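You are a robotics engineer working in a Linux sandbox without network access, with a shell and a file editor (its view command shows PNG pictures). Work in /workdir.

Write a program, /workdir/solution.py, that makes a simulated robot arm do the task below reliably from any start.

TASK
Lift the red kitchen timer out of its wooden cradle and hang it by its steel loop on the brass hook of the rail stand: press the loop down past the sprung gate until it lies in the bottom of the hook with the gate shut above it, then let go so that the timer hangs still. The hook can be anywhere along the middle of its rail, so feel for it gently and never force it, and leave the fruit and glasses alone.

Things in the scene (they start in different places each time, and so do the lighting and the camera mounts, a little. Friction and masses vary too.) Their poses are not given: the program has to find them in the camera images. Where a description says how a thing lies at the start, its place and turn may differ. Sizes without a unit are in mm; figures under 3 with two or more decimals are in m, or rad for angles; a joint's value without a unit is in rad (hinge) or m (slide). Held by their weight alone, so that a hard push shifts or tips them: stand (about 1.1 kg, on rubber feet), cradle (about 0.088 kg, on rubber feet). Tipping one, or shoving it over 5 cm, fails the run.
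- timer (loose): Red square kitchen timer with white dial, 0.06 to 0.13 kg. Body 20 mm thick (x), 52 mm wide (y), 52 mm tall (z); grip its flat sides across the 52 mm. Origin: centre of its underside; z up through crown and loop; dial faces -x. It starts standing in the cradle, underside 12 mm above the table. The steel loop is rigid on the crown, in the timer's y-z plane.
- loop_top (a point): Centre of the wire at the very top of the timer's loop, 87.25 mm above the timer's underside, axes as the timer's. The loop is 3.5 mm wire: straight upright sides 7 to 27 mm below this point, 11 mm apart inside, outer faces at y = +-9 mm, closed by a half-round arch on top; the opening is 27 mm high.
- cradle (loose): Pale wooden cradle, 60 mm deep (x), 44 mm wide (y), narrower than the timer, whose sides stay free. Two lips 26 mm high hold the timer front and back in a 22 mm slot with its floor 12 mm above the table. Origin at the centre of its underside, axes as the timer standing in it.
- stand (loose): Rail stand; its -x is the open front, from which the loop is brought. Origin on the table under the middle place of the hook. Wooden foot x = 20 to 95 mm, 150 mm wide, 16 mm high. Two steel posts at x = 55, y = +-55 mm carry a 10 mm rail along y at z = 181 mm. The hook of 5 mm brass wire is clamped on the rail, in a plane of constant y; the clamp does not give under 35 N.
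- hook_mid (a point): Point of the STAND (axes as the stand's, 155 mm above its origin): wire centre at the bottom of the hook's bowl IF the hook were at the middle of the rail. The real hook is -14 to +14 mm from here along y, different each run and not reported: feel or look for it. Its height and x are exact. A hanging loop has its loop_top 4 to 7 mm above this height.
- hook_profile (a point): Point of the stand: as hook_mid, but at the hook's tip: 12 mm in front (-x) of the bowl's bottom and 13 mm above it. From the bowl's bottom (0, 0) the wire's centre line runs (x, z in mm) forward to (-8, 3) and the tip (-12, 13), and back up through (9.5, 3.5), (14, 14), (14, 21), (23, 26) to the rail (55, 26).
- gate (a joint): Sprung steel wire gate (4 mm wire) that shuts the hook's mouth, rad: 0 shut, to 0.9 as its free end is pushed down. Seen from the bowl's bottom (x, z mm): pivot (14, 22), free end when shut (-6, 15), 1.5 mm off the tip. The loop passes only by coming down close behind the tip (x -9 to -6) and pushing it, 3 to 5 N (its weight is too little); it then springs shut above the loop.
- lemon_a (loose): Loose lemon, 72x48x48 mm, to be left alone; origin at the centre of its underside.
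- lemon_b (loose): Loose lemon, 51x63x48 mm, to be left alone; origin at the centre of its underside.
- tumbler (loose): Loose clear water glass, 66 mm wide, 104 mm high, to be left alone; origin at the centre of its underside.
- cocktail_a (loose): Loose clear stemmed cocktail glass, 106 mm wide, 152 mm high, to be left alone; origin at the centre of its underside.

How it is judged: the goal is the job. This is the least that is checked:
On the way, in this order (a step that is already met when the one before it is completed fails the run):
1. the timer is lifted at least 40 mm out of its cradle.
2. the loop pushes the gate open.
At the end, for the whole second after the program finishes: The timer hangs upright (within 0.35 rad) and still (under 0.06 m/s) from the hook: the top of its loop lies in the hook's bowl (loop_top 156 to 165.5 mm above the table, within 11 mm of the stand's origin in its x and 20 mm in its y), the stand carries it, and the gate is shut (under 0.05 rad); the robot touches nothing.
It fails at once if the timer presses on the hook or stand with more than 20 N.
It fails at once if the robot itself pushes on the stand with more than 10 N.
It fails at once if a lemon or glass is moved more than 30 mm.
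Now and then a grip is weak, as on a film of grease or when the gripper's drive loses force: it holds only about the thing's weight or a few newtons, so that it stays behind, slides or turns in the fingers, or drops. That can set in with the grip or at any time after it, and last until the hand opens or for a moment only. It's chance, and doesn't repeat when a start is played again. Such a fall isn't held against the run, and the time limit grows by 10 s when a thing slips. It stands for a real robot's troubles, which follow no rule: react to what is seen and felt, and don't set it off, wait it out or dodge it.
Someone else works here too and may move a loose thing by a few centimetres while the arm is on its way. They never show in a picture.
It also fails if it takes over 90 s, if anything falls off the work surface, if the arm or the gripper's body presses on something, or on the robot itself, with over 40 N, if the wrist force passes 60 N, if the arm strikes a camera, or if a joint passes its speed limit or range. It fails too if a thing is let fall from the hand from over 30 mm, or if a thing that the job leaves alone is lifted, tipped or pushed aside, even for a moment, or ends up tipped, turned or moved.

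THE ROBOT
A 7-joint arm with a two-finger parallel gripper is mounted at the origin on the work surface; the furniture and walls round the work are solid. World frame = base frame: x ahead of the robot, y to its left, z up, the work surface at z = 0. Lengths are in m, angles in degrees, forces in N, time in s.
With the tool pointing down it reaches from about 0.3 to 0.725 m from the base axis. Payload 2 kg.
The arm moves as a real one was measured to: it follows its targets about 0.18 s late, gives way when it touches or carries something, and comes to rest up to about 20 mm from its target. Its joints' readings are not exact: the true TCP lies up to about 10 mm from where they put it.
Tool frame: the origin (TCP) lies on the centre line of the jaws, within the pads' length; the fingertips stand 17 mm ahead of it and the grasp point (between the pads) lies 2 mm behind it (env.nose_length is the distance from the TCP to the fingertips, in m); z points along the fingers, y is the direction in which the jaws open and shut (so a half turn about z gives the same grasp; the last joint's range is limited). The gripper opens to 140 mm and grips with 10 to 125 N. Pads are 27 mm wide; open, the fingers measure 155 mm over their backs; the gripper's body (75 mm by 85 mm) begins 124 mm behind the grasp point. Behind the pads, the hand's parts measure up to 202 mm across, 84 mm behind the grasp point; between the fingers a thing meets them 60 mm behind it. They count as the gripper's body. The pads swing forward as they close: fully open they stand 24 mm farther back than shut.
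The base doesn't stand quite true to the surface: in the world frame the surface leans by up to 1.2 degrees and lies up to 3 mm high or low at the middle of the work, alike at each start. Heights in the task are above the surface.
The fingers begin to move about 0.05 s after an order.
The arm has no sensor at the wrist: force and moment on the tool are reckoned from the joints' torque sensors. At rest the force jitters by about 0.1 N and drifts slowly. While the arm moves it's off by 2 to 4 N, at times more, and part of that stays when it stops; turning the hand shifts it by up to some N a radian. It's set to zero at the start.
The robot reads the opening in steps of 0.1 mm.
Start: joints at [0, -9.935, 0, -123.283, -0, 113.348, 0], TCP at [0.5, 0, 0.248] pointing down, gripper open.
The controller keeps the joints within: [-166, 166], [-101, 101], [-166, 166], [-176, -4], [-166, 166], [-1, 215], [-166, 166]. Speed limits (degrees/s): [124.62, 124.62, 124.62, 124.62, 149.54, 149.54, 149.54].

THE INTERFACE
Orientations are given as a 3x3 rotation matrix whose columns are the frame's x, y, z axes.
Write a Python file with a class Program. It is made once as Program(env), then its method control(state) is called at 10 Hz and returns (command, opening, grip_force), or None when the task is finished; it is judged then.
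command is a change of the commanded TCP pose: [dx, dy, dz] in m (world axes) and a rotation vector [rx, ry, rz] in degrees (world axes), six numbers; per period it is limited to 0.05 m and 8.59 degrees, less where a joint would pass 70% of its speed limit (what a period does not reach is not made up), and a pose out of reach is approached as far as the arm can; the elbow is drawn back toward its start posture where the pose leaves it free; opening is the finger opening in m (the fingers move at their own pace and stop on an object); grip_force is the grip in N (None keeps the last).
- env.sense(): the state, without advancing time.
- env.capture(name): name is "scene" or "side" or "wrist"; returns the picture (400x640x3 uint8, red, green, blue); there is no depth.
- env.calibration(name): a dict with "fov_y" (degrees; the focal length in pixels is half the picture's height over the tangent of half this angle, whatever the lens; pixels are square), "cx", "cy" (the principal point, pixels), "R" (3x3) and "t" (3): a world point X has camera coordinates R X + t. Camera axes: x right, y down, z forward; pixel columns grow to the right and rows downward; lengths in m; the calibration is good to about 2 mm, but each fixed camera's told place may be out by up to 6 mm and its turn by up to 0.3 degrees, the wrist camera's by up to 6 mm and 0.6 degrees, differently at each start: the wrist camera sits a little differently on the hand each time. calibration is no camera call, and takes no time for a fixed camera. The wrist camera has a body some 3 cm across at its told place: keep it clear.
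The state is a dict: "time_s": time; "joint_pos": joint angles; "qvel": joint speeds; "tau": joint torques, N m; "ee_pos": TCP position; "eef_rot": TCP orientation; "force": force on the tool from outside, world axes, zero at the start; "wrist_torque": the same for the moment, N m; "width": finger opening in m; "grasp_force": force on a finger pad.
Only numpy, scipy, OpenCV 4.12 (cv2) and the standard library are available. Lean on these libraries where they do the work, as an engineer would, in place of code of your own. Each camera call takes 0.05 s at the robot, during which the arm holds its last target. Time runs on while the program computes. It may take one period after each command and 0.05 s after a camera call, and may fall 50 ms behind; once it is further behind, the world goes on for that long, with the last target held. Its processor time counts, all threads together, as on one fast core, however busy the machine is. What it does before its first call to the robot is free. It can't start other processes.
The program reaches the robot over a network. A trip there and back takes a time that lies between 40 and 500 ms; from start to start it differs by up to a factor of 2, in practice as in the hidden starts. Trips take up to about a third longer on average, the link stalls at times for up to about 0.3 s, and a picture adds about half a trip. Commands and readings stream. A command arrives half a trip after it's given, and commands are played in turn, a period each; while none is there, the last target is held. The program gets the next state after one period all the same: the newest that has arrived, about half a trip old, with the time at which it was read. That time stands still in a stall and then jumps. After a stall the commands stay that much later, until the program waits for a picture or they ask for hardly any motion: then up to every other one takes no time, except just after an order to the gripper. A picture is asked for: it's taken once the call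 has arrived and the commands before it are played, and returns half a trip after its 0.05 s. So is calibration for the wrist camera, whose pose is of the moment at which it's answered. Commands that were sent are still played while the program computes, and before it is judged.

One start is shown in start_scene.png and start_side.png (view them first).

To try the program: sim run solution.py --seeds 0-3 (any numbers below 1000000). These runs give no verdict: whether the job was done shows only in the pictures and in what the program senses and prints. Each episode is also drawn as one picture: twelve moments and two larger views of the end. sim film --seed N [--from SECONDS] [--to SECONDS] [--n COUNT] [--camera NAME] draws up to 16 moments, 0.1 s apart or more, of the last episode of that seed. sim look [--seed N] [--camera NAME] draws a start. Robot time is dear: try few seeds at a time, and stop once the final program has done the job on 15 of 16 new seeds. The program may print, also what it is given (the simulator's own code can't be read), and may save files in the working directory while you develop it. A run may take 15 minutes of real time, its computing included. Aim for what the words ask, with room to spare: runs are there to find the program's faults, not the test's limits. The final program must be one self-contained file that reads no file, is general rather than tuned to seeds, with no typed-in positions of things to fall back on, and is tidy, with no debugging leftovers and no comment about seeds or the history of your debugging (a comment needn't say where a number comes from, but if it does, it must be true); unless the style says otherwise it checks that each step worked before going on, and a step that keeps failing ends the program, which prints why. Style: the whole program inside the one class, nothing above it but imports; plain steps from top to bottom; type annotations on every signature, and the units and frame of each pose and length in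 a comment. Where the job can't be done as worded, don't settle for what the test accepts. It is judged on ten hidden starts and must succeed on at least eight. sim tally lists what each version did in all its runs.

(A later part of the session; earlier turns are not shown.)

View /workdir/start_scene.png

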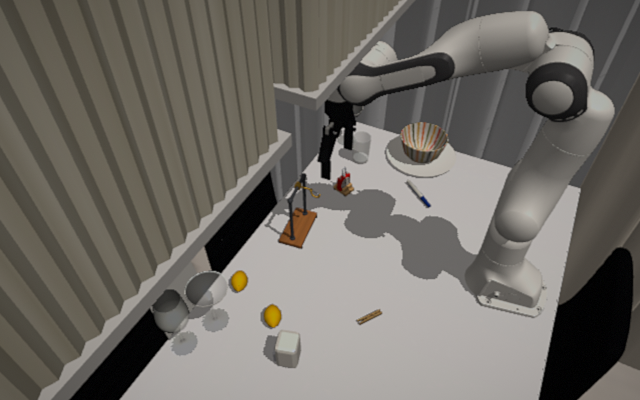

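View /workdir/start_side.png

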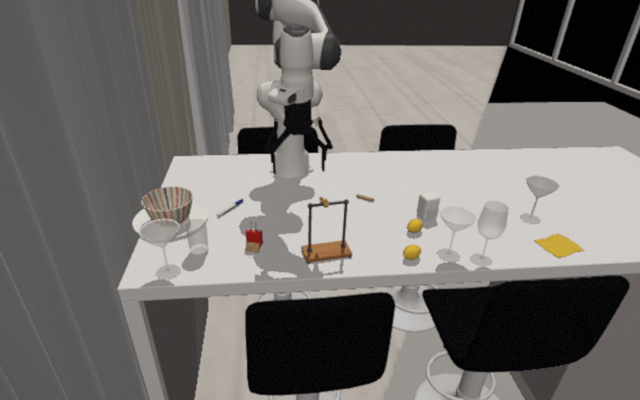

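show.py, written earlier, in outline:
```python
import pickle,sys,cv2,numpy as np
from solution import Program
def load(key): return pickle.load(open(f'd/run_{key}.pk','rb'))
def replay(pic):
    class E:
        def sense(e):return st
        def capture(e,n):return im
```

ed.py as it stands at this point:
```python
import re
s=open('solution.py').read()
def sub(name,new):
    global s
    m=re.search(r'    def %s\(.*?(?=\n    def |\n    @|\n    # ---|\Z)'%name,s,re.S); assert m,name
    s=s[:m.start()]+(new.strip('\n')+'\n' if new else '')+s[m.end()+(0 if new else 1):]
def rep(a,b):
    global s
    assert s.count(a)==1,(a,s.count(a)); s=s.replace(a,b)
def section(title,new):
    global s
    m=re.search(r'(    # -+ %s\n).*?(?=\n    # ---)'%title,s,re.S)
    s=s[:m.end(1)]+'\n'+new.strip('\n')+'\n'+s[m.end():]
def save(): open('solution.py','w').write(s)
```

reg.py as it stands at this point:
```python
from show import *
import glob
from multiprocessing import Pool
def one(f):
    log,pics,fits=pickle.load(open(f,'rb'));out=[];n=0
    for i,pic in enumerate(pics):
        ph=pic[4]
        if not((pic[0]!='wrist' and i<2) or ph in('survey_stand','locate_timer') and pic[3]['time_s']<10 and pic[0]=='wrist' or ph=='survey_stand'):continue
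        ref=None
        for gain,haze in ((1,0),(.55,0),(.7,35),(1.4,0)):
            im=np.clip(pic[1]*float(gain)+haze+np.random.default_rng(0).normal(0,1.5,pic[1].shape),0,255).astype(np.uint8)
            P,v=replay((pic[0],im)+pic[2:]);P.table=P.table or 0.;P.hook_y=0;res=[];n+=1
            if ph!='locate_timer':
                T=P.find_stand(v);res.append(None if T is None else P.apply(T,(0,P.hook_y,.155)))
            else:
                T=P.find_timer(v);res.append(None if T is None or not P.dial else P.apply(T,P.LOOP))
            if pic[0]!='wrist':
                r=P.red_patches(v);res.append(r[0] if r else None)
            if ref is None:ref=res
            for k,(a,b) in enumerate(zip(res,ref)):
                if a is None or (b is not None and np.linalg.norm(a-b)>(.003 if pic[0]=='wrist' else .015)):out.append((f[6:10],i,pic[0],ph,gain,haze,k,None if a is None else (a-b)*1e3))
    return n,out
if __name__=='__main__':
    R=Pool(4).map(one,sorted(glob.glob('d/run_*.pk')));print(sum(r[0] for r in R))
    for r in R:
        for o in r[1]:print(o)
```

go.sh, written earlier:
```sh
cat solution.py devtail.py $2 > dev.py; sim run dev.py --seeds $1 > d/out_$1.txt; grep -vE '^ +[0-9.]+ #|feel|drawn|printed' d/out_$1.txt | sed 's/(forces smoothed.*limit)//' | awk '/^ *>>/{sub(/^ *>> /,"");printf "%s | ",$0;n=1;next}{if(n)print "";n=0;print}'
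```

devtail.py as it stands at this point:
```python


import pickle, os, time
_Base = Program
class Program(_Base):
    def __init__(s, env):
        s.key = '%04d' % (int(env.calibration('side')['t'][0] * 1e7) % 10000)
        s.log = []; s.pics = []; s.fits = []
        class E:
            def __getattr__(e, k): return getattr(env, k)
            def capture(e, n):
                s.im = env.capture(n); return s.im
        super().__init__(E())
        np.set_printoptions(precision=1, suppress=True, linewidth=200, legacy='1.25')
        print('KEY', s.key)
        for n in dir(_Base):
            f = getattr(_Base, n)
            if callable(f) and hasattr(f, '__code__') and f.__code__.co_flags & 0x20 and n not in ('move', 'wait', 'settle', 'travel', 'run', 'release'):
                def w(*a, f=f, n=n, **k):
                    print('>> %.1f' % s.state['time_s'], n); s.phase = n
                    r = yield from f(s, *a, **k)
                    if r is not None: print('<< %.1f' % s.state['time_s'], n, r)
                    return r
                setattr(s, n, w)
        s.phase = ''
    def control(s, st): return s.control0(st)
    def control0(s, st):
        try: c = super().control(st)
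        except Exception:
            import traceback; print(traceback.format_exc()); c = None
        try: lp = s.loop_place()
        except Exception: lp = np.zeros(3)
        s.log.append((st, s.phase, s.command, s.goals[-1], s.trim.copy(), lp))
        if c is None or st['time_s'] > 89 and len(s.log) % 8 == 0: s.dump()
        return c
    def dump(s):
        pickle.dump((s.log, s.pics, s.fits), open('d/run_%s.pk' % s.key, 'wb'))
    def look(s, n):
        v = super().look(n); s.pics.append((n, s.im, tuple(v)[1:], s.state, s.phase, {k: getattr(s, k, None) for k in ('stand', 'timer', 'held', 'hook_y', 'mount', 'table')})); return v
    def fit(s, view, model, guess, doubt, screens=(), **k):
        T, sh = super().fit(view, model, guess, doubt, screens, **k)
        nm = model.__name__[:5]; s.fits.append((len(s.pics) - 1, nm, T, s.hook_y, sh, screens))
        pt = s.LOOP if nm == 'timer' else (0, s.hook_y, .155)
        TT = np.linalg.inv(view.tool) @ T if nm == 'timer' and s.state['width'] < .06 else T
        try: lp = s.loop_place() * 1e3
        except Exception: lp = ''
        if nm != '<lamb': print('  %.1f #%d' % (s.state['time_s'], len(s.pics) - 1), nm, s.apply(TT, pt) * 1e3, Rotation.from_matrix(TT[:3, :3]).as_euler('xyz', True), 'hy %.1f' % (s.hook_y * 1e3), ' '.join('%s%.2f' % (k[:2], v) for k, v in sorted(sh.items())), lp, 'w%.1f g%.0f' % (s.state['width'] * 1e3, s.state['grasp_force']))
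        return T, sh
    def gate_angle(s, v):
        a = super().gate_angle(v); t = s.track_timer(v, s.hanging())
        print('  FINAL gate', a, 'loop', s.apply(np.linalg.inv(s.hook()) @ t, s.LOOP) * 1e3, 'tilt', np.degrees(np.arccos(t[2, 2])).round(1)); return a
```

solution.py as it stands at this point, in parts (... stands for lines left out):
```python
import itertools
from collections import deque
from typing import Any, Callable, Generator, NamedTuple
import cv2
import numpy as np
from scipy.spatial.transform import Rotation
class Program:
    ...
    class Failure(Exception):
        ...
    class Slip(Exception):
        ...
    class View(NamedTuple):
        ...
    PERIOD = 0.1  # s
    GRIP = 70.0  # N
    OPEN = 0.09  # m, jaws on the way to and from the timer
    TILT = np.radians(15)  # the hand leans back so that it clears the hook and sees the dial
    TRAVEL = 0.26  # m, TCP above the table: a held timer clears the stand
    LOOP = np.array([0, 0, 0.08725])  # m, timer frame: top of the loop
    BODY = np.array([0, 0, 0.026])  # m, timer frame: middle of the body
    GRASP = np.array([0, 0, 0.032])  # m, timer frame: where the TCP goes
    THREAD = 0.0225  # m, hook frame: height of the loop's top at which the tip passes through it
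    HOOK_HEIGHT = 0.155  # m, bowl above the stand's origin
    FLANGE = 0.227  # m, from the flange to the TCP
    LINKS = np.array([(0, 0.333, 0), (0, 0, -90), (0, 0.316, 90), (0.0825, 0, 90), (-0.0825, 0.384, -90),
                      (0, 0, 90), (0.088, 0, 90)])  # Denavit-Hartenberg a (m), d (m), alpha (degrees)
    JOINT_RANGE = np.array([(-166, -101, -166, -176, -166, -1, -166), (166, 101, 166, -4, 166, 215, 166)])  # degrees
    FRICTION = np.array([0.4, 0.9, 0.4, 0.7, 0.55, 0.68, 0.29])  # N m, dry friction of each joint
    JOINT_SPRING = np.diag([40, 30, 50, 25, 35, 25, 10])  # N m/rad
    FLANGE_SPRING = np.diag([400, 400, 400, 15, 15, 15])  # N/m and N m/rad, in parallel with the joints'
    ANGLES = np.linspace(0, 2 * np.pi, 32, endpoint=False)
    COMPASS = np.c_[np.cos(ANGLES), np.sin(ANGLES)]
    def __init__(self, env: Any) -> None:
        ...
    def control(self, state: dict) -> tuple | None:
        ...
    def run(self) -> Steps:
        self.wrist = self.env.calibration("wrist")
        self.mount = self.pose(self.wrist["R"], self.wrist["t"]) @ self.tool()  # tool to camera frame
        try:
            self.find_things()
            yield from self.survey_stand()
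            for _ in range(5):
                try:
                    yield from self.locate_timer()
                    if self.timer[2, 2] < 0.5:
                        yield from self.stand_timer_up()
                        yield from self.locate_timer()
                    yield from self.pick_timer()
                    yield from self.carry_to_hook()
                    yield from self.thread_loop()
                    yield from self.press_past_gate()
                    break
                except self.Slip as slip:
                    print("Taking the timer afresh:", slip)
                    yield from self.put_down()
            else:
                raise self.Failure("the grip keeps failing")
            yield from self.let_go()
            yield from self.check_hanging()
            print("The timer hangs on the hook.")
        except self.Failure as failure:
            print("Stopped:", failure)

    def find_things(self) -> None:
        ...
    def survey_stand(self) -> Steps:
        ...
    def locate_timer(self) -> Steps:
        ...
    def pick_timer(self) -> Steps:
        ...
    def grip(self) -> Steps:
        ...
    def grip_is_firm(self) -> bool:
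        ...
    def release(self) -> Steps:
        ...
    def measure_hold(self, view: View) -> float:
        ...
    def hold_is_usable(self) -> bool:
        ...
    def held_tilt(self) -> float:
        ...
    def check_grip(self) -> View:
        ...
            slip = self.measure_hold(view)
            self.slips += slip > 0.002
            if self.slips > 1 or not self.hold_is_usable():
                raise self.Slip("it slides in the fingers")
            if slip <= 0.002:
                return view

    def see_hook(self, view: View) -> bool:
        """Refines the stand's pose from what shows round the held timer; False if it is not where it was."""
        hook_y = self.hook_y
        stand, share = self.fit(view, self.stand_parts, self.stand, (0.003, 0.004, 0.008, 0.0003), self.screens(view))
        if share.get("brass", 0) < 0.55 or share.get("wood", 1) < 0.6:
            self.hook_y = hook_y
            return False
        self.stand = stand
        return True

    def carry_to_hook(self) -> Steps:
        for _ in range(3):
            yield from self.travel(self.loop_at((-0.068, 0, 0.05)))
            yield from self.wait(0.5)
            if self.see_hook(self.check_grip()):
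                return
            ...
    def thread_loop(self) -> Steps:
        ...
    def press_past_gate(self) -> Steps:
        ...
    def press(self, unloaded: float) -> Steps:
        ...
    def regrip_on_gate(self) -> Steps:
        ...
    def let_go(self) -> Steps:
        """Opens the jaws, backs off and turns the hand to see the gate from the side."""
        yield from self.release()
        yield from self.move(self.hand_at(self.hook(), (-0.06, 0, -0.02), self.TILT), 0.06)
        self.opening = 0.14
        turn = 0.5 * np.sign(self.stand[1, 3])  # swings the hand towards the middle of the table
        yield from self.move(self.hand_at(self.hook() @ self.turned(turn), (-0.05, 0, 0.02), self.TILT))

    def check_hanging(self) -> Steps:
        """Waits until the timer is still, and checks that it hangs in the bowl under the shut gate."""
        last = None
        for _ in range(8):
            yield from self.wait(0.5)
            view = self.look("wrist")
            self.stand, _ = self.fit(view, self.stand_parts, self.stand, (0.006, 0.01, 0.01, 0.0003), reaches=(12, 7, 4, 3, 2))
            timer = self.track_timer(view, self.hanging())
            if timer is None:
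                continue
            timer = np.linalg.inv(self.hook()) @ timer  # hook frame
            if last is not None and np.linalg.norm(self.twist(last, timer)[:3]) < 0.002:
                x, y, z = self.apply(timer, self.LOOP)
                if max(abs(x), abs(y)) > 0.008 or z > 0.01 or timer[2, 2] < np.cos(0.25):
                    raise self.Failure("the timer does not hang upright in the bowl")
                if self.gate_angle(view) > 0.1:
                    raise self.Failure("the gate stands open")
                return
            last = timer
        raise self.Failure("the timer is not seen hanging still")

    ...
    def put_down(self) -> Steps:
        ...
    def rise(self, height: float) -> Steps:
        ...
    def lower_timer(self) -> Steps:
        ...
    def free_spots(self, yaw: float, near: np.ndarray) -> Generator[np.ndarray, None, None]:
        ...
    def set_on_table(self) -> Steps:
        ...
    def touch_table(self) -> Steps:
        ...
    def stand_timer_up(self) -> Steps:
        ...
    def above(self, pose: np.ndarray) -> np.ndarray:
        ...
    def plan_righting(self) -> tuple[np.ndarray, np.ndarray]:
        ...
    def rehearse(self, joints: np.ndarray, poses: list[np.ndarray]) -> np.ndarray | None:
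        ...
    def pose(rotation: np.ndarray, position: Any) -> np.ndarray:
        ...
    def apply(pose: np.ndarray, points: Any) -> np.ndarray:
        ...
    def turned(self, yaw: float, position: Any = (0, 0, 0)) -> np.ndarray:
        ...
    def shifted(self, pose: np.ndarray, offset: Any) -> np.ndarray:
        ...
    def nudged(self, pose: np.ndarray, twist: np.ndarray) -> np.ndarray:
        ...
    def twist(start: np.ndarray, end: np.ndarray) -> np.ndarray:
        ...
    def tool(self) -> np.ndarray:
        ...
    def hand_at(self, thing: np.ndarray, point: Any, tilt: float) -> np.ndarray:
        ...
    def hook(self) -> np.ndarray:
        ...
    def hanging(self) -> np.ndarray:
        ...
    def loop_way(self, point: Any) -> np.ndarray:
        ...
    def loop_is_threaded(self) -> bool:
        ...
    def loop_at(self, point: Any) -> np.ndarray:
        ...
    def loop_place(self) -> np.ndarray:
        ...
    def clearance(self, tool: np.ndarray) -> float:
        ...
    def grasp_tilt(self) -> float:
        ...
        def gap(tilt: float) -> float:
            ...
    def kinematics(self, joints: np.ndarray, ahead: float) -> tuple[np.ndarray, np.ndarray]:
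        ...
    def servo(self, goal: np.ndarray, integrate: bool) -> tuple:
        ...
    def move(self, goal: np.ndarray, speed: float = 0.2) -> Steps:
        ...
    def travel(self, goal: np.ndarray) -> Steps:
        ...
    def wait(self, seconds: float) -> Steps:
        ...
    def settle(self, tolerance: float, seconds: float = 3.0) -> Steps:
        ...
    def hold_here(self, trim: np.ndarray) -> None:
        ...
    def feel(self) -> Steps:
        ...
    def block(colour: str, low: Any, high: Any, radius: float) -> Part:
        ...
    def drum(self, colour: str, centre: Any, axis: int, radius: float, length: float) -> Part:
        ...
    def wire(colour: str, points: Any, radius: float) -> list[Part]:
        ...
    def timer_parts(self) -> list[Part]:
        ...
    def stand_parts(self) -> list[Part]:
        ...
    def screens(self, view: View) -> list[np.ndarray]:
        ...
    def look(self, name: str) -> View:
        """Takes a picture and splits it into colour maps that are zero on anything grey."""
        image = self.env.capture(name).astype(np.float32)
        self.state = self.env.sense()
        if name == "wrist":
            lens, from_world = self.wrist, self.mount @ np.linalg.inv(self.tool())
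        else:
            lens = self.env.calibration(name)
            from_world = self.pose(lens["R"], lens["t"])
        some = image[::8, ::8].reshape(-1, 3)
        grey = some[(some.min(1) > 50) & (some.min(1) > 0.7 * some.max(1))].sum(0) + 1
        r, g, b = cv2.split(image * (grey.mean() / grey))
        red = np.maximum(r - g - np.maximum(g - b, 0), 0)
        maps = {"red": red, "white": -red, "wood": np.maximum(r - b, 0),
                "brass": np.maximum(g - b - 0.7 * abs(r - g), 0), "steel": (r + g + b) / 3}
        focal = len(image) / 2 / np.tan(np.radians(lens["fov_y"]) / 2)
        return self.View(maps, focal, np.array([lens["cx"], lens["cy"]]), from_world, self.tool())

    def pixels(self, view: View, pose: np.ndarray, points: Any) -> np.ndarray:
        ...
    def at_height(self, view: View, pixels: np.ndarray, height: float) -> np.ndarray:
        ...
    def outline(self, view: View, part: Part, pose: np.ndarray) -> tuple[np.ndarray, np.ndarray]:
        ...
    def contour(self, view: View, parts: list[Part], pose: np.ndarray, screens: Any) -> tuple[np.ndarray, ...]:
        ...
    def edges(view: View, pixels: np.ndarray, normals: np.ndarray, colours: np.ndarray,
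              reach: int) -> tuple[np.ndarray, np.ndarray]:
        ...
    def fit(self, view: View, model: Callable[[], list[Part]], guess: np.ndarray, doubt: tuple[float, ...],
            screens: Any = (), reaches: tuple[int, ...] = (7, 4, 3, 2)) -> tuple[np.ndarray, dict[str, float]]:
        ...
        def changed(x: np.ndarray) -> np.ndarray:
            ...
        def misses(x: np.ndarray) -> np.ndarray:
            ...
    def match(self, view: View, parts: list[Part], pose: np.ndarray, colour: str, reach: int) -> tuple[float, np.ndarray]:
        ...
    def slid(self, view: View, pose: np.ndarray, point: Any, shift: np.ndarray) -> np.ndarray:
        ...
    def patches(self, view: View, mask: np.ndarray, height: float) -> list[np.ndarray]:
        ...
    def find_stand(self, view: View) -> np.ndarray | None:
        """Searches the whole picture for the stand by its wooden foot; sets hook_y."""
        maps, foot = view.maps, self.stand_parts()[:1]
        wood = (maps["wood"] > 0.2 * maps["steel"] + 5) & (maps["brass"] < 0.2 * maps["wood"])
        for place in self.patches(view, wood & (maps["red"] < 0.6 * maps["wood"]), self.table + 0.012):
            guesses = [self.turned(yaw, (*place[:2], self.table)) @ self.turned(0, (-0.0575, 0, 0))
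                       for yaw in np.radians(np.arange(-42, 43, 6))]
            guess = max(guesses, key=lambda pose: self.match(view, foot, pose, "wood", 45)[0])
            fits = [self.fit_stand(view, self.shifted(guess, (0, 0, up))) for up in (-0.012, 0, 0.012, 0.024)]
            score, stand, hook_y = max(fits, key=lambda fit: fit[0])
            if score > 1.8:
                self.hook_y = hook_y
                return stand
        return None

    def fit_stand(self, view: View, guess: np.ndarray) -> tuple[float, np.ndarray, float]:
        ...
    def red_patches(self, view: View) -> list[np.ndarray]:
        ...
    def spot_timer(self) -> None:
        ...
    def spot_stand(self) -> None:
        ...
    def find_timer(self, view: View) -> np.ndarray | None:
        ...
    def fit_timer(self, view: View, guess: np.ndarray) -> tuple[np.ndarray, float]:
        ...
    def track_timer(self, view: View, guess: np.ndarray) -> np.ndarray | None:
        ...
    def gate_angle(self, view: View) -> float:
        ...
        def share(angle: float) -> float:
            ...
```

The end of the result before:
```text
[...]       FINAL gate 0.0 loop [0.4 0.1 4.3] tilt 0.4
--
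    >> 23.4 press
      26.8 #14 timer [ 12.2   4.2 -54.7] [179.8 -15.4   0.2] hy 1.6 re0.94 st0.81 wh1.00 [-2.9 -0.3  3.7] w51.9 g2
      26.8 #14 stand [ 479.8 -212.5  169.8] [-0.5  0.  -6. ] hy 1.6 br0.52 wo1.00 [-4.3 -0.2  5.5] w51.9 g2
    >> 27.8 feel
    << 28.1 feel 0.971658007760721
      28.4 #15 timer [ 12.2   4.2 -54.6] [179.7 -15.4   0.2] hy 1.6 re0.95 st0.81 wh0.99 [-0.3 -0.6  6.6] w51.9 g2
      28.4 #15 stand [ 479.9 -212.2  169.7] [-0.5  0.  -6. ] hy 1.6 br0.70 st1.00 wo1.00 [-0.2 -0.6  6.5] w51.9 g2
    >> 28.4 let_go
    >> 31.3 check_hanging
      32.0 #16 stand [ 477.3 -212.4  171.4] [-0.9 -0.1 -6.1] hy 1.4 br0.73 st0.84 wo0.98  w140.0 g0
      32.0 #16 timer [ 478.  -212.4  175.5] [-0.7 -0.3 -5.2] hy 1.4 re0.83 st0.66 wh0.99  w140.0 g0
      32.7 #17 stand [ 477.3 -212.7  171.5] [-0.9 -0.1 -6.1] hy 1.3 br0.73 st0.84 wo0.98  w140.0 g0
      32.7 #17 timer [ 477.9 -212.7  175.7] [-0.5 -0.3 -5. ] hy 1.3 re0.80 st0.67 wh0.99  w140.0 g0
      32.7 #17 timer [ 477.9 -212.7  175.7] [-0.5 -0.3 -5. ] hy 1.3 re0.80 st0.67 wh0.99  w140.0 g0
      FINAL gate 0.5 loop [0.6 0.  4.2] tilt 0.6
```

```bash
cd /workdir; cat > gate.py <<'E'
from show import *
import glob
O=[]
for f in sorted(glob.glob('d/run_*')):
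    log,pics,fits=pickle.load(open(f,'rb'))
    if pics[-1][4]!='check_hanging':continue
    P,v=replay(pics[-1]);_,_,P.stand,P.hook_y,_,_=[x for x in fits if x[1]=='stand'][-1]
    c=P.pixels(v,P.hook(),[(0.003,0,.012)])[0];z=6;a=c-200/z
    o=cv2.warpAffine(np.ascontiguousarray(pics[-1][1][...,::-1]),np.array([[z,0,-a[0]*z],[0,z,-a[1]*z]],float),(400,400),flags=cv2.INTER_CUBIC)
    sh=[]
    for angle in (0,.25,.5,.75):
        end = np.array([14, 22]) - 21.2 * np.array([np.cos(angle + 0.337), np.sin(angle + 0.337)])
        _, pixels, normals, colours = P.contour(v, P.wire("steel", [(14, 0, 22), (end[0], 0, end[1])], 2), P.hook(), ())
        offsets, found = P.edges(v, pixels, normals, colours, 3);sh.append(np.mean(found & (abs(offsets) < 1)).round(2))
        if angle in(0,.5):
            for p in pixels:cv2.circle(o,tuple(((p-a)*z).round().astype(int)),1,(0,255,0) if angle==0 else (0,0,255),-1)
    print(f,sh,P.gate_angle(v));o=np.ascontiguousarray(o[::-1,::-1]);cv2.putText(o,f[6:10],(5,20),0,.6,(0,255,255),2);O.append(o)
while len(O)%5:O.append(0*O[0])
cv2.imwrite('d/m.png',np.vstack([np.hstack(O[i:i+5]) for i in range(0,len(O),5)]))
E
python3 gate.py; cat d/out_*.txt | grep ' stand .*w[45][0-9]\.' | grep -o 'br[0-9.]*' | sort | head -22 | tr '\n' ' '; grep ' stand ' d/out_14-15.txt | cut -c1-130
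```

View /workdir/d/m.png

```text
d/run_1138.pk [0.62, 0.38, 0.08, 0.14] 0.0
d/run_1279.pk [0.65, 0.26, 0.24, 0.24] 0.0
d/run_2163.pk [0.59, 0.36, 0.28, 0.19] 0.0
d/run_2742.pk [0.51, 0.21, 0.18, 0.24] 0.0
d/run_2853.pk [0.53, 0.26, 0.24, 0.19] 0.0
d/run_3544.pk [0.49, 0.24, 0.08, 0.11] 0.0
d/run_3771.pk [0.62, 0.29, 0.21, 0.24] 0.0
d/run_5995.pk [0.51, 0.36, 0.23, 0.08] 0.0
d/run_6074.pk [0.51, 0.13, 0.32, 0.27] 0.0
d/run_6640.pk [0.11, 0.08, 0.18, 0.17] 0.5
d/run_6781.pk [0.33, 0.18, 0.08, 0.11] 0.0
d/run_7194.pk [0.57, 0.31, 0.18, 0.22] 0.0
d/run_7936.pk [0.49, 0.34, 0.13, 0.14] 0.0
d/run_8057.pk [0.56, 0.29, 0.13, 0.19] 0.0
br0.52 br0.57 br0.57 br0.58 br0.60 br0.62 br0.62 br0.63 br0.64 br0.64 br0.70 br0.70 br0.73 br0.75 br0.76 br0.76 br0.77 br0.78 br0.78 br0.79 br0.79 br0.80       0.6 #1 stand [500.8 188.6 145.6] [-0.   0.   7.1] hy 4.1 br0.62 st0.94 wo0.97  w140.0 g0
      0.6 #1 stand [504.7 187.2 148.2] [-0.1  0.1  7.2] hy 3.6 br0.60 st0.94 wo0.95  w140.0 g0
      0.6 #1 stand [508.1 186.3 150.5] [-0.1  0.2  7.3] hy 3.4 br0.60 st0.95 wo0.95  w140.0 g0
      0.6 #1 stand [511.3 186.  152.6] [-0.   0.3  7.4] hy 4.0 br0.67 st0.95 wo0.93  w140.0 g0
      2.3 #2 stand [520.2 191.5 167.5] [-0.1  0.4  6.6] hy 4.1 br0.97 st0.83 wo1.00  w140.0 g0
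      2.3 #2 stand [520.2 191.5 167.5] [-0.1  0.4  6.6] hy 4.1 br0.97 st0.83 wo1.00  w140.0 g0
      2.3 #2 stand [520.2 191.5 167.5] [-0.1  0.4  6.6] hy 4.1 br0.97 st0.83 wo1.00  w140.0 g0
      2.3 #2 stand [520.2 191.5 167.5] [-0.1  0.4  6.6] hy 4.1 br0.97 st0.83 wo1.00  w140.0 g0
      3.5 #3 stand [519.  194.8 167.6] [0.1 0.4 6.6] hy 4.0 br0.93 st0.86 wo1.00  w140.0 g0
      3.5 #3 stand [518.9 194.8 167.6] [0.1 0.4 6.6] hy 4.0 br0.93 st0.86 wo1.00  w140.0 g0
      3.5 #3 stand [518.9 194.8 167.6] [0.1 0.4 6.6] hy 4.0 br0.93 st0.86 wo1.00  w140.0 g0
      3.5 #3 stand [518.9 194.8 167.6] [0.1 0.4 6.6] hy 4.0 br0.93 st0.86 wo1.00  w140.0 g0
      18.0 #10 stand [519.1 195.8 167.7] [0.2 0.3 6.5] hy 3.9 br0.77 wo0.95 [-68.6   1.2  45.2] w49.7 g71
      20.4 #11 stand [518.9 195.  167.4] [0.1 0.6 6.7] hy 4.0 br0.82 wo1.00 [-24.3  -0.6  22.5] w49.7 g71
      22.7 #12 stand [519.1 195.1 167. ] [0.1 0.7 6.7] hy 4.0 br0.90 st1.00 wo1.00 [-5.6  0.7 22.5] w49.7 g71
      26.7 #13 stand [518.9 195.4 167. ] [0.1 0.7 6.7] hy 4.0 br0.95 wo1.00 [-4.8  0.2  5.9] w51.9 g2
      28.2 #14 stand [518.8 195.2 167.2] [0.1 0.6 6.7] hy 4.0 br0.96 st1.00 wo1.00 [-0.2  0.2  6.7] w51.9 g2
      31.9 #15 stand [517.5 195.6 167.3] [0.1 0.4 6.7] hy 4.0 br0.86 st0.83 wo0.93  w140.0 g0
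      32.7 #16 stand [517.4 196.1 167.3] [0.  0.5 6.7] hy 4.1 br0.84 st0.83 wo0.93  w140.0 g0
      0.5 #1 stand [ 454.5 -206.1  146.7] [-0.2 -0.1 -4.5] hy -0.2 br0.67 st0.98 wo1.00  w140.0 g0
      0.5 #1 stand [ 457.9 -205.5  148.7] [-0.2  0.  -4.7] hy -0.1 br0.68 st0.98 wo1.00  w140.0 g0
      0.5 #1 stand [ 461.6 -205.   151.1] [-0.2  0.1 -4.7] hy 0.0 br0.68 st0.98 wo0.98  w140.0 g0
      0.5 #1 stand [ 466.2 -204.4  153.9] [-0.2  0.3 -4.9] hy 0.1 br0.73 st0.98 wo0.98  w140.0 g0
      2.4 #2 stand [ 502.3 -214.   153.4] [-1.   1.9 -6.4] hy -4.6 br0.55 st0.64 wo0.80  w140.0 g0
      2.4 #2 stand [ 481.4 -211.4  171.3] [-0.4 -0.3 -5.9] hy 1.5 br0.77 st0.90 wo1.00  w140.0 g0
      2.4 #2 stand [ 481.4 -211.4  171.3] [-0.4 -0.3 -5.9] hy 1.5 br0.77 st0.90 wo1.00  w140.0 g0
      2.4 #2 stand [ 481.4 -211.4  171.3] [-0.4 -0.3 -5.9] hy 1.5 br0.77 st0.90 wo1.00  w140.0 g0
      3.5 #3 stand [ 480.3 -212.7  171.7] [-0.4 -0.2 -6.1] hy 1.6 br0.79 st0.80 wo1.00  w140.0 g0
      3.5 #3 stand [ 480.3 -212.7  171.7] [-0.4 -0.2 -6.1] hy 1.6 br0.79 st0.80 wo1.00  w140.0 g0
      3.5 #3 stand [ 480.3 -212.7  171.7] [-0.4 -0.2 -6.1] hy 1.6 br0.79 st0.80 wo1.00  w140.0 g0
      3.5 #3 stand [ 481.2 -212.7  175.5] [-0.3  0.8 -6. ] hy 1.7 br0.56 st0.53 wo0.84  w140.0 g0
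      16.7 #10 stand [ 478.2 -214.2  170.8] [-0.5 -0.1 -6.2] hy 1.6 br0.60 st0.80 wo1.00 [-69.    2.8  47.7] w49.6 g72
      19.6 #11 stand [ 480.6 -212.   169.9] [-0.3 -0.1 -6. ] hy 1.5 br0.57 wo0.96 [-24.4  -0.   22.1] w49.6 g72
      20.8 #12 stand [ 480.1 -212.9  170. ] [-0.4 -0.  -6.1] hy 1.5 br0.57 wo0.97 [-23.8  -2.2  22.1] w49.6 g72
      23.1 #13 stand [ 480.4 -212.3  169.9] [-0.4  0.1 -5.9] hy 1.6 br0.78 st1.00 wo1.00 [-6.4 -0.1 22.5] w49.6 g72
      26.8 #14 stand [ 479.8 -212.5  169.8] [-0.5  0.  -6. ] hy 1.6 br0.52 wo1.00 [-4.3 -0.2  5.5] w51.9 g2
      28.4 #15 stand [ 479.9 -212.2  169.7] [-0.5  0.  -6. ] hy 1.6 br0.70 st1.00 wo1.00 [-0.2 -0.6  6.5] w51.9 g2
      32.0 #16 stand [ 477.3 -212.4  171.4] [-0.9 -0.1 -6.1] hy 1.4 br0.73 st0.84 wo0.98  w140.0 g0
      32.7 #17 stand [ 477.3 -212.7  171.5] [-0.9 -0.1 -6.1] hy 1.3 br0.73 st0.84 wo0.98  w140.0 g0
```

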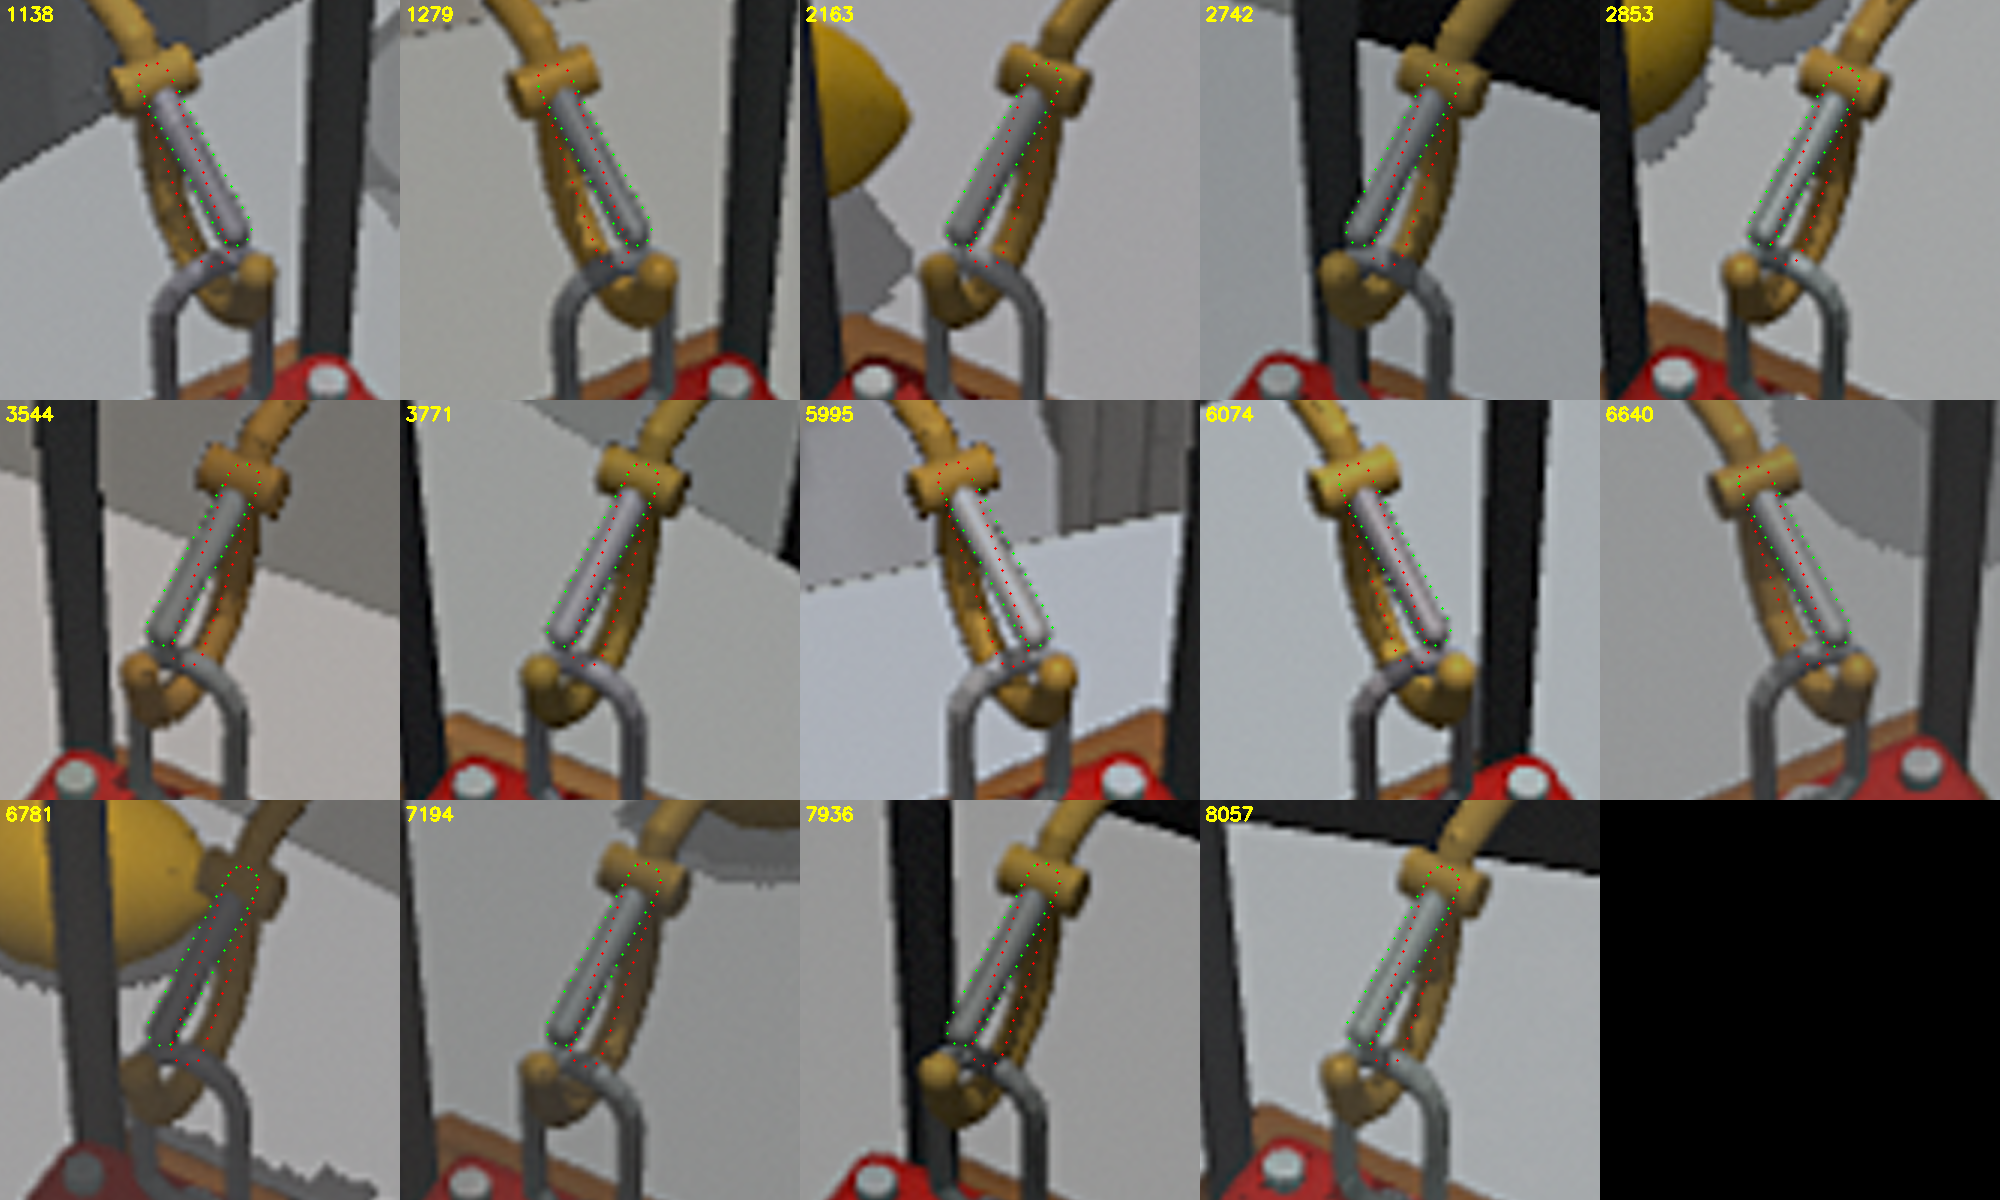

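```bash
cd /workdir; python3 - <<'E'
from ed import *
sub('gate_angle','''
    def bowl_showing(self, view: View) -> float:
        """How much brass shows, next to the hook's stem, where a gate held down by the loop would cover the bowl."""
        def brass(start: tuple, end: tuple) -> float:  # m, hook frame
            pixels = self.pixels(view, self.hook(), np.linspace(start, end, 10)).astype(np.float32)
            return cv2.remap(view.maps["brass"], pixels[None], None, cv2.INTER_LINEAR).mean()
        return brass((0.0096, 0, 0.0132), (0.0062, 0, 0.0064)) / (brass((0.023, 0, 0.026), (0.04, 0, 0.026)) + 1)
''')
rep('''if self.gate_angle(view) > 0.1:
                    raise self.Failure("the gate stands open")''','''if self.bowl_showing(view) < 0.2:
                    raise self.Failure("the gate seems to be held open")''')
rep("0.7 * abs(r - g)","0.55 * abs(r - g)")
rep('(maps["brass"] < 0.2 * maps["wood"])','(maps["brass"] < 0.27 * maps["wood"])')
rep('share.get("brass", 0) < 0.55','share.get("brass", 0) < 0.42')
save()
E
sed -i 's/def gate_angle/def bowl_showing/; s/super().gate_angle(v)/round(float(super().bowl_showing(v)),2)/' devtail.py
cat > reg2.py <<'E'
from show import *
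import glob
for f in sorted(glob.glob('d/run_*')):
    log,pics,fits=pickle.load(open(f,'rb'));r=[]
    for i,pic in enumerate(pics):
        F=[x for x in fits if x[0]==i and x[1]=='stand']
        if F and len(F[0][5]):
            P,v=replay(pic);T,sh=P.fit(v,P.stand_parts,P.stand,(.003,.004,.008,.0003),P.screens(v))
            P,v=replay(pic);bad=P.fit(v,P.stand_parts,P.shifted(P.stand,(.013,.005,0)),(.003,.004,.008,.0003),P.screens(v))
            e=np.linalg.norm(P.apply(bad[0],(0,0,.155))-P.apply(T,(0,0,.155)))*1e3
            r.append('%.2f(%.2f %.2f %.0f)'%(sh.get('brass',0),bad[1].get('brass',0),bad[1].get('wood',0),e))
    if pics[-1][4]=='check_hanging':
        P,v=replay(pics[-1]);_,_,P.stand,P.hook_y,_,_=[x for x in fits if x[1]=='stand'][-1];r.append('bowl %.2f'%P.bowl_showing(v))
    print(f[6:10],*r)
E
python3 reg2.py;OMP_NUM_THREADS=1 python3 reg.py
```

```text
1102 0.93(0.87 0.96 3) 0.91(0.02 0.55 12) 0.98(0.05 0.88 7) 0.79(0.15 0.74 14) 0.88(0.12 0.64 13)
1138 0.63(0.12 0.78 8) 0.84(0.05 0.90 8) 0.90(0.12 0.95 7) 0.83(0.00 0.95 7) 0.89(0.14 0.76 13) bowl 0.28
1279 0.71(0.39 0.00 14) 0.83(0.58 0.78 7) 0.80(0.65 0.58 8) 0.91(0.32 0.32 14) 0.98(0.55 0.42 12) 0.96(0.65 0.41 15) bowl 0.79
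2163 0.78(0.55 0.33 10) 0.94(0.56 0.49 9) 0.95(0.45 0.75 10) 0.97(0.71 0.81 10) 0.94(0.59 0.86 10) bowl 0.57
2742 0.98(0.00 0.00 13) 0.97(0.10 0.05 16) 0.99(0.10 0.19 14) 0.99(0.03 0.14 14) 0.99(0.05 0.15 14) bowl 0.70
2853 0.89(0.35 0.93 6) 0.93(0.06 0.68 12) 0.97(0.01 0.82 10) 0.97(0.00 0.95 7) 0.97(0.10 0.81 12) bowl 0.34
3544 0.89(0.06 0.84 10) 0.87(0.61 0.60 7) 0.87(0.08 0.89 7) 0.91(0.00 0.89 7) 0.90(0.35 0.90 8) bowl 0.34
3771 0.95(0.78 0.78 3) 0.91(0.51 0.30 15) 0.91(0.29 0.60 16) 0.91(0.58 0.44 16) 0.97(0.56 0.46 16) bowl 0.46
5839
5995 0.66(0.62 0.30 7) 0.62(0.43 0.65 6) 0.90(0.61 0.95 6) 0.66(0.59 0.75 7) 0.88(0.21 0.59 7) bowl 0.43
6074 0.73(0.00 0.85 9) 0.89(0.02 0.65 9) 0.94(0.05 0.65 10) 0.97(0.19 0.83 13) 0.95(0.19 0.62 10) bowl 0.56
6640 0.65(0.34 0.00 17) 0.60(0.54 0.57 7) 0.67(0.00 0.59 13) 0.82(0.08 0.96 6) 0.72(0.28 0.92 8) 0.81(0.49 0.96 7) bowl 0.48
6781 0.80(0.40 0.00 12) 0.91(0.63 0.67 8) 0.93(0.55 0.48 7) 0.98(0.67 0.47 14) 0.97(0.47 0.47 7) bowl 0.53
7194 0.81(0.63 0.12 9) 0.91(0.67 0.85 8) 0.96(0.58 0.96 7) 0.95(0.65 0.94 7) 0.88(0.51 0.96 7) bowl 0.29
7560 0.90(0.65 0.00 10) 0.85(0.52 0.91 7) 0.96(0.58 0.96 7) 0.84(0.58 0.93 7) 0.69(0.46 0.96 8)
7810
7936 0.84(0.34 0.76 8) 0.75(0.09 0.77 7) 0.80(0.27 0.42 11) 0.88(0.04 0.92 6) 0.88(0.33 0.79 7) 0.92(0.09 0.89 7) bowl 0.32
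8057 0.94(0.94 0.88 2) 0.96(0.03 0.65 13) 0.98(0.03 0.72 16) 0.98(0.00 0.63 17) 1.00(0.13 0.51 11) bowl 0.26
340
('1279', 1, 'scene', '', 1.4, 0, 0, None)
```

```bash
cd /workdir; python3 - <<'E'
from ed import *
sub('see_hook','''
    def see_hook(self, view: View) -> bool:
        """Refines the stand's pose from what shows round the held timer; False if it is not where it was."""
        stand, hook_y, hook = self.stand, self.hook_y, self.hook()
        self.stand, share = self.fit(view, self.stand_parts, stand, (0.003, 0.004, 0.008, 0.0003), self.screens(view))
        moved = np.linalg.norm(self.twist(hook, self.hook())[:3])
        if moved < 0.005 and share.get("brass", 0) > 0.45 and share.get("wood", 1) > 0.8:
            return True
        self.stand, self.hook_y = stand, hook_y
        return False
''')
rep("< 0.2:\n                    raise self.Failure(\"the gate","< 0.12:\n                    raise self.Failure(\"the gate")
save()
E
(cat inj_loose.py; echo "WHEN,SPOOF,LOOSE='press',1,.0524") > inj_a.py; (cat inj_loose.py; echo "WHEN,SPOOF,LOOSE='press',0,.0522") > inj_b.py;  sh go.sh 19-20 inj_a.py; sh go.sh 21-22 inj_b.py; cat d/out_19-20.txt d/out_21-22.txt | awk '/ press$/{p=1}/let_go|KEY/{p=0}p' | grep -v feel| cut -c1-140| head -90
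```

```text
seed 19: ran (38.21 s, 1.27 s of it while the program computed)
  peaks : {'wrist_N': 3.32, 'joint_speed': 0.34}
    KEY 7235
0.5 survey_stand | 3.1 locate_timer | 6.3 pick_timer | 9.8 grip | 13.4 carry_to_hook | 17.0 thread_loop | 21.5 press_past_gate | 21.8 press | 25.5 regrip_on_gate | 
    Taking the timer afresh: it slides in the fingers
27.6 put_down | 27.8 lower_timer | 30.8 free_spots | 30.8 rise | 31.3 set_on_table | 33.0 rise | 34.1 locate_timer | 36.2 stand_timer_up | 36.2 free_spots | 36.2 free_spots | 36.2 free_spots | 36.2 free_spots | 
    Stopped: the timer has fallen where the arm cannot stand it up
seed 20: ran (46.29 s, 0.53 s of it while the program computed)
  peaks : {'wrist_N': 4.09, 'joint_speed': 0.39}; upsets: ['stand was moved 26 mm at 1.4 s']
    KEY 7629
0.7 survey_stand | 4.1 locate_timer | 8.1 pick_timer | 11.9 grip | 15.7 carry_to_hook | 19.9 thread_loop | 25.5 press_past_gate | 25.8 press | 29.3 regrip_on_gate | 34.1 grip | 35.7 press | 40.4 let_go | 43.2 check_hanging | 
      FINAL gate 1.92 loop [0.6 0.5 2.9] tilt 0.7
    The timer hangs on the hook.
2 run
seed 21: ran (38.15 s, 2.55 s of it while the program computed)
  peaks : {'wrist_N': 6.07, 'joint_speed': 0.34}
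    KEY 6277
0.5 survey_stand | 3.0 locate_timer | 5.5 pick_timer | 9.6 grip | 13.2 carry_to_hook | 15.3 thread_loop | 20.3 press_past_gate | 20.6 press | 21.6 regrip_on_gate | 
    Taking the timer afresh: it slides in the fingers
23.6 put_down | 23.8 lower_timer | 26.8 free_spots | 26.8 rise | 27.4 set_on_table | 29.1 rise | 30.2 locate_timer | 
    Stopped: the timer is not to be found standing or lying flat
seed 22: ran (46.29 s, 2.81 s of it while the program computed)
  peaks : {'wrist_N': 13.49, 'joint_speed': 0.41}
    KEY 6484
0.6 survey_stand | 3.5 locate_timer | 6.3 pick_timer | 10.6 grip | 14.3 carry_to_hook | 18.1 thread_loop | 23.1 press_past_gate | 23.5 press | 24.7 regrip_on_gate | 
    Taking the timer afresh: it slides in the fingers
26.9 put_down | 27.2 lower_timer | 30.3 free_spots | 30.3 rise | 30.8 set_on_table | 32.3 touch_table | 36.2 rise | 37.1 locate_timer | 
    Stopped: the timer is not to be found standing or lying flat
2 run
    >> 21.8 press
      25.5 #13 timer [ 12.9   1.5 -68. ] [179.5 -15.5   0.5] hy 0.2 re0.95 st0.83 wh0.94 [-4.  -0.5  3.5] w52.4 g0
      25.5 #13 stand [552.2  13.2 164.9] [ 0.2  1.1 11. ] hy 0.1 br0.97 wo0.99 [-11.1  -0.1  17.2] w52.4 g0
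    >> 25.5 regrip_on_gate
      27.6 #14 timer [  8.9   1.8 -67.8] [179.7 -12.    1.6] hy 0.1 re0.95 st0.84 wh0.97 [-7.6 -0.2 17.2] w52.4 g0
    Taking the timer afresh: it slides in the fingers
    >> 27.6 put_down
      27.8 #15 timer [  9.8   1.4 -69.7] [179.5 -14.5   0.4] hy 0.1 re0.95 st0.82 wh0.98 [-11.6  -0.7  14.7] w52.4 g0
    >> 27.8 lower_timer
    >> 30.8 free_spots
    >> 30.8 rise
    >> 31.3 set_on_table
      32.0 #16 timer [ -7.3  -5.4 -78.4] [176.5 -16.    3.5] hy 0.1 re0.11 st0.13 wh0.03 [-79.2  18.5   5.5] w52.4 g0
      32.0 #16 timer [ -7.8  -5.7 -86.6] [178.3 -21.1   0.9] hy 0.1 re0.13 st0.22 wh0.03 [-79.2  18.5   5.5] w52.4 g0
      32.0 #16 timer [-22.2  -6.7 -75.5] [174.5   6.1  -1.9] hy 0.1 re0.23 st0.27 wh0.00 [-79.2  18.5   5.5] w52.4 g0
      32.0 #16 timer [-18.   -3.3 -66.4] [177.3   4.5  -3.5] hy 0.1 re0.12 st0.30 wh0.03 [-79.2  18.5   5.5] w52.4 g0
      32.0 #16 timer [ 10.5  -6.7 -70.7] [173.5 -36.3   3.1] hy 0.1 re0.14 st0.23 wh0.01 [-79.2  18.5   5.5] w52.4 g0
      32.0 #16 timer [  4.1  -6.7 -80.1] [176.6 -33.2  -0.9] hy 0.1 re0.13 st0.31 wh0.01 [-79.2  18.5   5.5] w52.4 g0
      32.0 #16 timer [-42.    0.6 -68.9] [178.2  23.4  -0.9] hy 0.1 re0.05 st0.16 wh0.03 [-79.2  18.5   5.5] w52.4 g0
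      32.0 #16 timer [-36.7   2.1 -73.2] [-179.8   18.3    0.6] hy 0.1 re0.07 st0.12 wh0.04 [-79.2  18.5   5.5] w52.4 g0
      32.0 #16 timer [ 72.5  -0.6 -46.3] [179.9 -56.   -0.9] hy 0.1 re0.23 st0.03 wh0.07 [-79.2  18.5   5.5] w52.4 g0
      32.0 #16 timer [ 69.3  -0.3 -50.9] [178.1 -55.6   1.7] hy 0.1 re0.24 st0.05 wh0.07 [-79.2  18.5   5.5] w52.4 g0
      32.0 #16 timer [-57.6  -1.6 -40.8] [175.7  48.4  -2. ] hy 0.1 re0.18 st0.00 wh0.01 [-79.2  18.5   5.5] w52.4 g0
      32.0 #16 timer [-57.1  -4.3 -41.3] [171.6  48.6  -5.1] hy 0.1 re0.17 st0.00 wh0.01 [-79.2  18.5   5.5] w52.4 g0
      32.0 #16 timer [ 82.7  -1.6 -24. ] [-172.1  -76.    -9.8] hy 0.1 re0.22 st0.05 wh0.09 [-79.2  18.5   5.5] w52.4 g0
      32.0 #16 timer [ 82.4  -1.9 -24.9] [-169.9  -75.2  -12.2] hy 0.1 re0.22 st0.05 wh0.09 [-79.2  18.5   5.5] w52.4 g0
      32.0 #16 timer [-74.8   1.2 -13.4] [177.2  73.1  -2.9] hy 0.1 re0.14 st0.07 wh0.00 [-79.2  18.5   5.5] w52.4 g0
      32.0 #16 timer [-75.9   0.5 -15.7] [172.9  73.7  -6.8] hy 0.1 re0.15 st0.07 wh0.01 [-79.2  18.5   5.5] w52.4 g0
      32.0 #16 timer [78.4 -5.2  5.1] [ -21.2  -80.2 -162.5] hy 0.1 re0.14 st0.01 wh0.10 [-79.2  18.5   5.5] w52.4 g0
      32.0 #16 timer [78.9 -6.3  5.9] [ -30.7  -79.5 -154.1] hy 0.1 re0.15 st0.01 wh0.10 [-79.2  18.5   5.5] w52.4 g0
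    >> 33.0 rise
    >> 34.1 locate_timer
      36.2 #18 timer [525.9  -5.9  99.9] [-0.8  0.5 79. ] hy 0.1 re0.36 st0.19 wh0.05  w90.0 g0
      36.2 #18 timer [527.9  -6.2  99.5] [ 1.3  0.7 80.5] hy 0.1 re0.40 st0.24 wh0.05  w90.0 g0
      36.2 #18 timer [582.8  30.   20.8] [18.5 87.  54.7] hy 0.1 re1.00 st0.03 wh0.01  w90.0 g0
      36.2 #18 timer [582.5  30.4  22.4] [22.5 85.2 59.3] hy 0.1 re1.00 st0.03 wh0.06  w90.0 g0
      36.2 #18 timer [483.9 -40.6  14.5] [167.7  86.8  22.7] hy 0.1 re1.00 st0.71 wh0.07  w90.0 g0
      36.2 #18 timer [484.1 -40.7  12.5] [173.3  84.8  28.6] hy 0.1 re1.00 st0.69 wh0.07  w90.0 g0
      36.2 #18 timer [569.3 -55.2  15.9] [154.6  88.7 100.3] hy 0.1 re0.99 st0.16 wh0.01  w90.0 g0
      36.2 #18 timer [570.  -54.8  13.1] [140.8  86.4  86.9] hy 0.1 re1.00 st0.14 wh0.01  w90.0 g0
      36.2 #18 timer [497.7  43.3  18.5] [-81.5  87.3  44.6] hy 0.1 re1.00 st0.00 wh0.08  w90.0 g0
      36.2 #18 timer [497.4  43.   19. ] [-82.1  85.2  44.5] hy 0.1 re1.00 st0.00 wh0.10  w90.0 g0
      36.2 #18 timer [582.4  30.6  21.6] [22.8 86.2 59.6] hy 0.1 re1.00 st0.01 wh0.03  w90.0 g0
      36.2 #18 timer [582.4  30.4  22.9] [24.4 84.6 61.2] hy 0.1 re1.00 st0.03 wh0.06  w90.0 g0
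      36.2 #18 timer [570.2 -54.5  12.4] [153.9  86.2 100.4] hy 0.1 re1.00 st0.14 wh0.01  w90.0 g0
      36.2 #18 timer [570.4 -54.4  11.2] [141.4  84.1  88. ] hy 0.1 re1.00 st0.18 wh0.00  w90.0 g0
      36.2 #18 timer [484.  -40.7  13.8] [174.6  86.   29.8] hy 0.1 re1.00 st0.75 wh0.07  w90.0 g0
      36.2 #18 timer [484.2 -40.8  12.2] [174.1  84.3  29.5] hy 0.1 re1.00 st0.69 wh0.07  w90.0 g0
      36.2 #18 timer [497.3  42.9  19.4] [-68.5  86.5  58.3] hy 0.1 re1.00 st0.00 wh0.12  w90.0 g0
      36.2 #18 timer [497.3  42.9  19.2] [-78.9  84.3  47.8] hy 0.1 re1.00 st0.00 wh0.08  w90.0 g0
      36.2 #18 timer [483.9 -40.6  14.5] [165.1  86.7  20.2] hy 0.1 re1.00 st0.72 wh0.33  w90.0 g0
      36.2 #18 timer [582.8  30.1  21.1] [14.4 86.9 50.6] hy 0.1 re1.00 st0.01 wh0.21  w90.0 g0
      36.2 #18 timer [497.8  43.3  18.5] [-82.7  87.1  43.5] hy 0.1 re1.00 st0.00 wh0.47  w90.0 g0
      36.2 #18 timer [569.3 -55.2  15.9] [138.1  88.7  83.7] hy 0.1 re0.99 st0.16 wh0.00  w90.0 g0
      36.2 #18 timer [484.  -40.7  13.7] [173.3  86.   28.5] hy 0.1 re1.00 st0.75 wh0.33  w90.0 g0
      36.2 #18 timer [570.2 -54.6  12.6] [149.7  86.4  96.2] hy 0.1 re1.00 st0.14 wh0.00  w90.0 g0
      36.2 #18 timer [497.3  42.9  19.3] [-70.2  86.4  56.5] hy 0.1 re1.00 st0.00 wh0.60  w90.0 g0
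      36.2 #18 timer [582.4  30.5  21.8] [20.1 86.1 57. ] hy 0.1 re1.00 st0.01 wh0.14  w90.0 g0
      36.2 #18 timer [497.9 -51.6  10.4] [ -29.2   88.1 -160.7] hy 0.1 re0.32 st0.24 wh0.20  w90.0 g0
      36.2 #18 timer [484.4 -40.7  12.2] [-178.9   85.7   36.5] hy 0.1 re1.00 st0.71 wh0.33  w90.0 g0
      36.2 #18 timer [576.3  40.3   8.1] [ 8.3 87.2 57.2] hy 0.1 re0.29 st0.07 wh0.07  w90.0 g0
      36.2 #18 timer [582.6  30.8  20.2] [35.7 85.6 72.8] hy 0.1 re1.00 st0.01 wh0.14  w90.0 g0
    >> 36.2 stand_timer_up
    >> 36.2 free_spots
    >> 36.2 free_spots
    >> 36.2 free_spots
    >> 36.2 free_spots
    Stopped: the timer has fallen where the arm cannot stand it up
seed 20: ran (46.29 s, 0.53 s of it while the program computed)
  peaks (forces smoothed over 0.04 s; joint_speed as a share of its limit): {'wrist_N': 4.09, 'joint_speed': 0.39}; upsets: ['stand was move
  printed:
    >> 25.8 press
      29.3 #13 timer [ 12.7  -1.  -65.2] [-179.7  -15.4   -0.2] hy -5.6 re0.94 st0.85 wh1.00 [-4.7  0.3  4.1] w52.4 g0
      29.3 #13 stand [417.6 208.4 169. ] [ 0.2  0.2 16. ] hy -5.5 br0.97 wo1.00 [-10.2  -0.5  16.8] w52.4 g0
    >> 29.3 regrip_on_gate
      31.4 #14 timer [  8.4  -1.2 -65.1] [179.9 -15.7   0. ] hy -5.5 re0.94 st0.87 wh1.00 [-6.3  0.4 18. ] w52.4 g0
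      33.0 #15 timer [407.6 206.1 185.4] [-0.5 -0.  16.5] hy -5.5 re0.91 st0.86 wh0.99  w90.0 g0
    >> 34.1 grip
      35.7 #16 timer [ 14.7  -1.7 -52.3] [179.6 -15.6   0. ] hy -5.5 re0.94 st0.81 wh0.99 [-10.3   0.9  16.4] w49.6 g71
    >> 35.7 press
      38.2 #17 timer [ 14.8  -1.6 -52.1] [179.6 -15.7   0. ] hy -5.5 re0.93 st0.79 wh0.99 [-2.8  1.1  4. ] w49.6 g71
      38.2 #17 stand [417.5 208.4 168.7] [ 0.2  0.2 16.2] hy -5.5 br0.95 wo1.00 [-2.7  1.1  3.9] w49.6 g71
      40.4 #18 timer [ 14.7  -1.6 -52.2] [179.6 -15.7  -0. ] hy -5.5 re0.95 st0.81 wh1.00 [-1.4  0.5  6.3] w49.6 g71
      40.4 #18 stand [417.5 208.5 168.9] [ 0.3  0.2 16.1] hy -5.5 br0.98 st0.00 wo1.00 [-1.4  0.5  6.3] w49.6 g71
    >> 20.6 press
      21.6 #13 timer [  6.9  -1.3 -48.7] [-179.1  -14.1   -0.4] hy 13.9 re0.95 st0.89 wh1.00 [-5.3  1.  23.4] w52.2 g0
      21.6 #13 stand [561.9 -95.2 165.9] [  0.1   0.6 -13.8] hy 13.9 br0.81 st1.00 wo1.00 [-10.9   0.7  17.3] w52.2 g0
    >> 21.6 regrip_on_gate
      23.6 #14 timer [  3.5  -1.4 -50. ] [-179.3  -16.4   -0.5] hy 13.9 re0.94 st0.86 wh0.95 [-7.5  0.3 17. ] w52.2 g0
    Taking the timer afresh: it slides in the fingers
```

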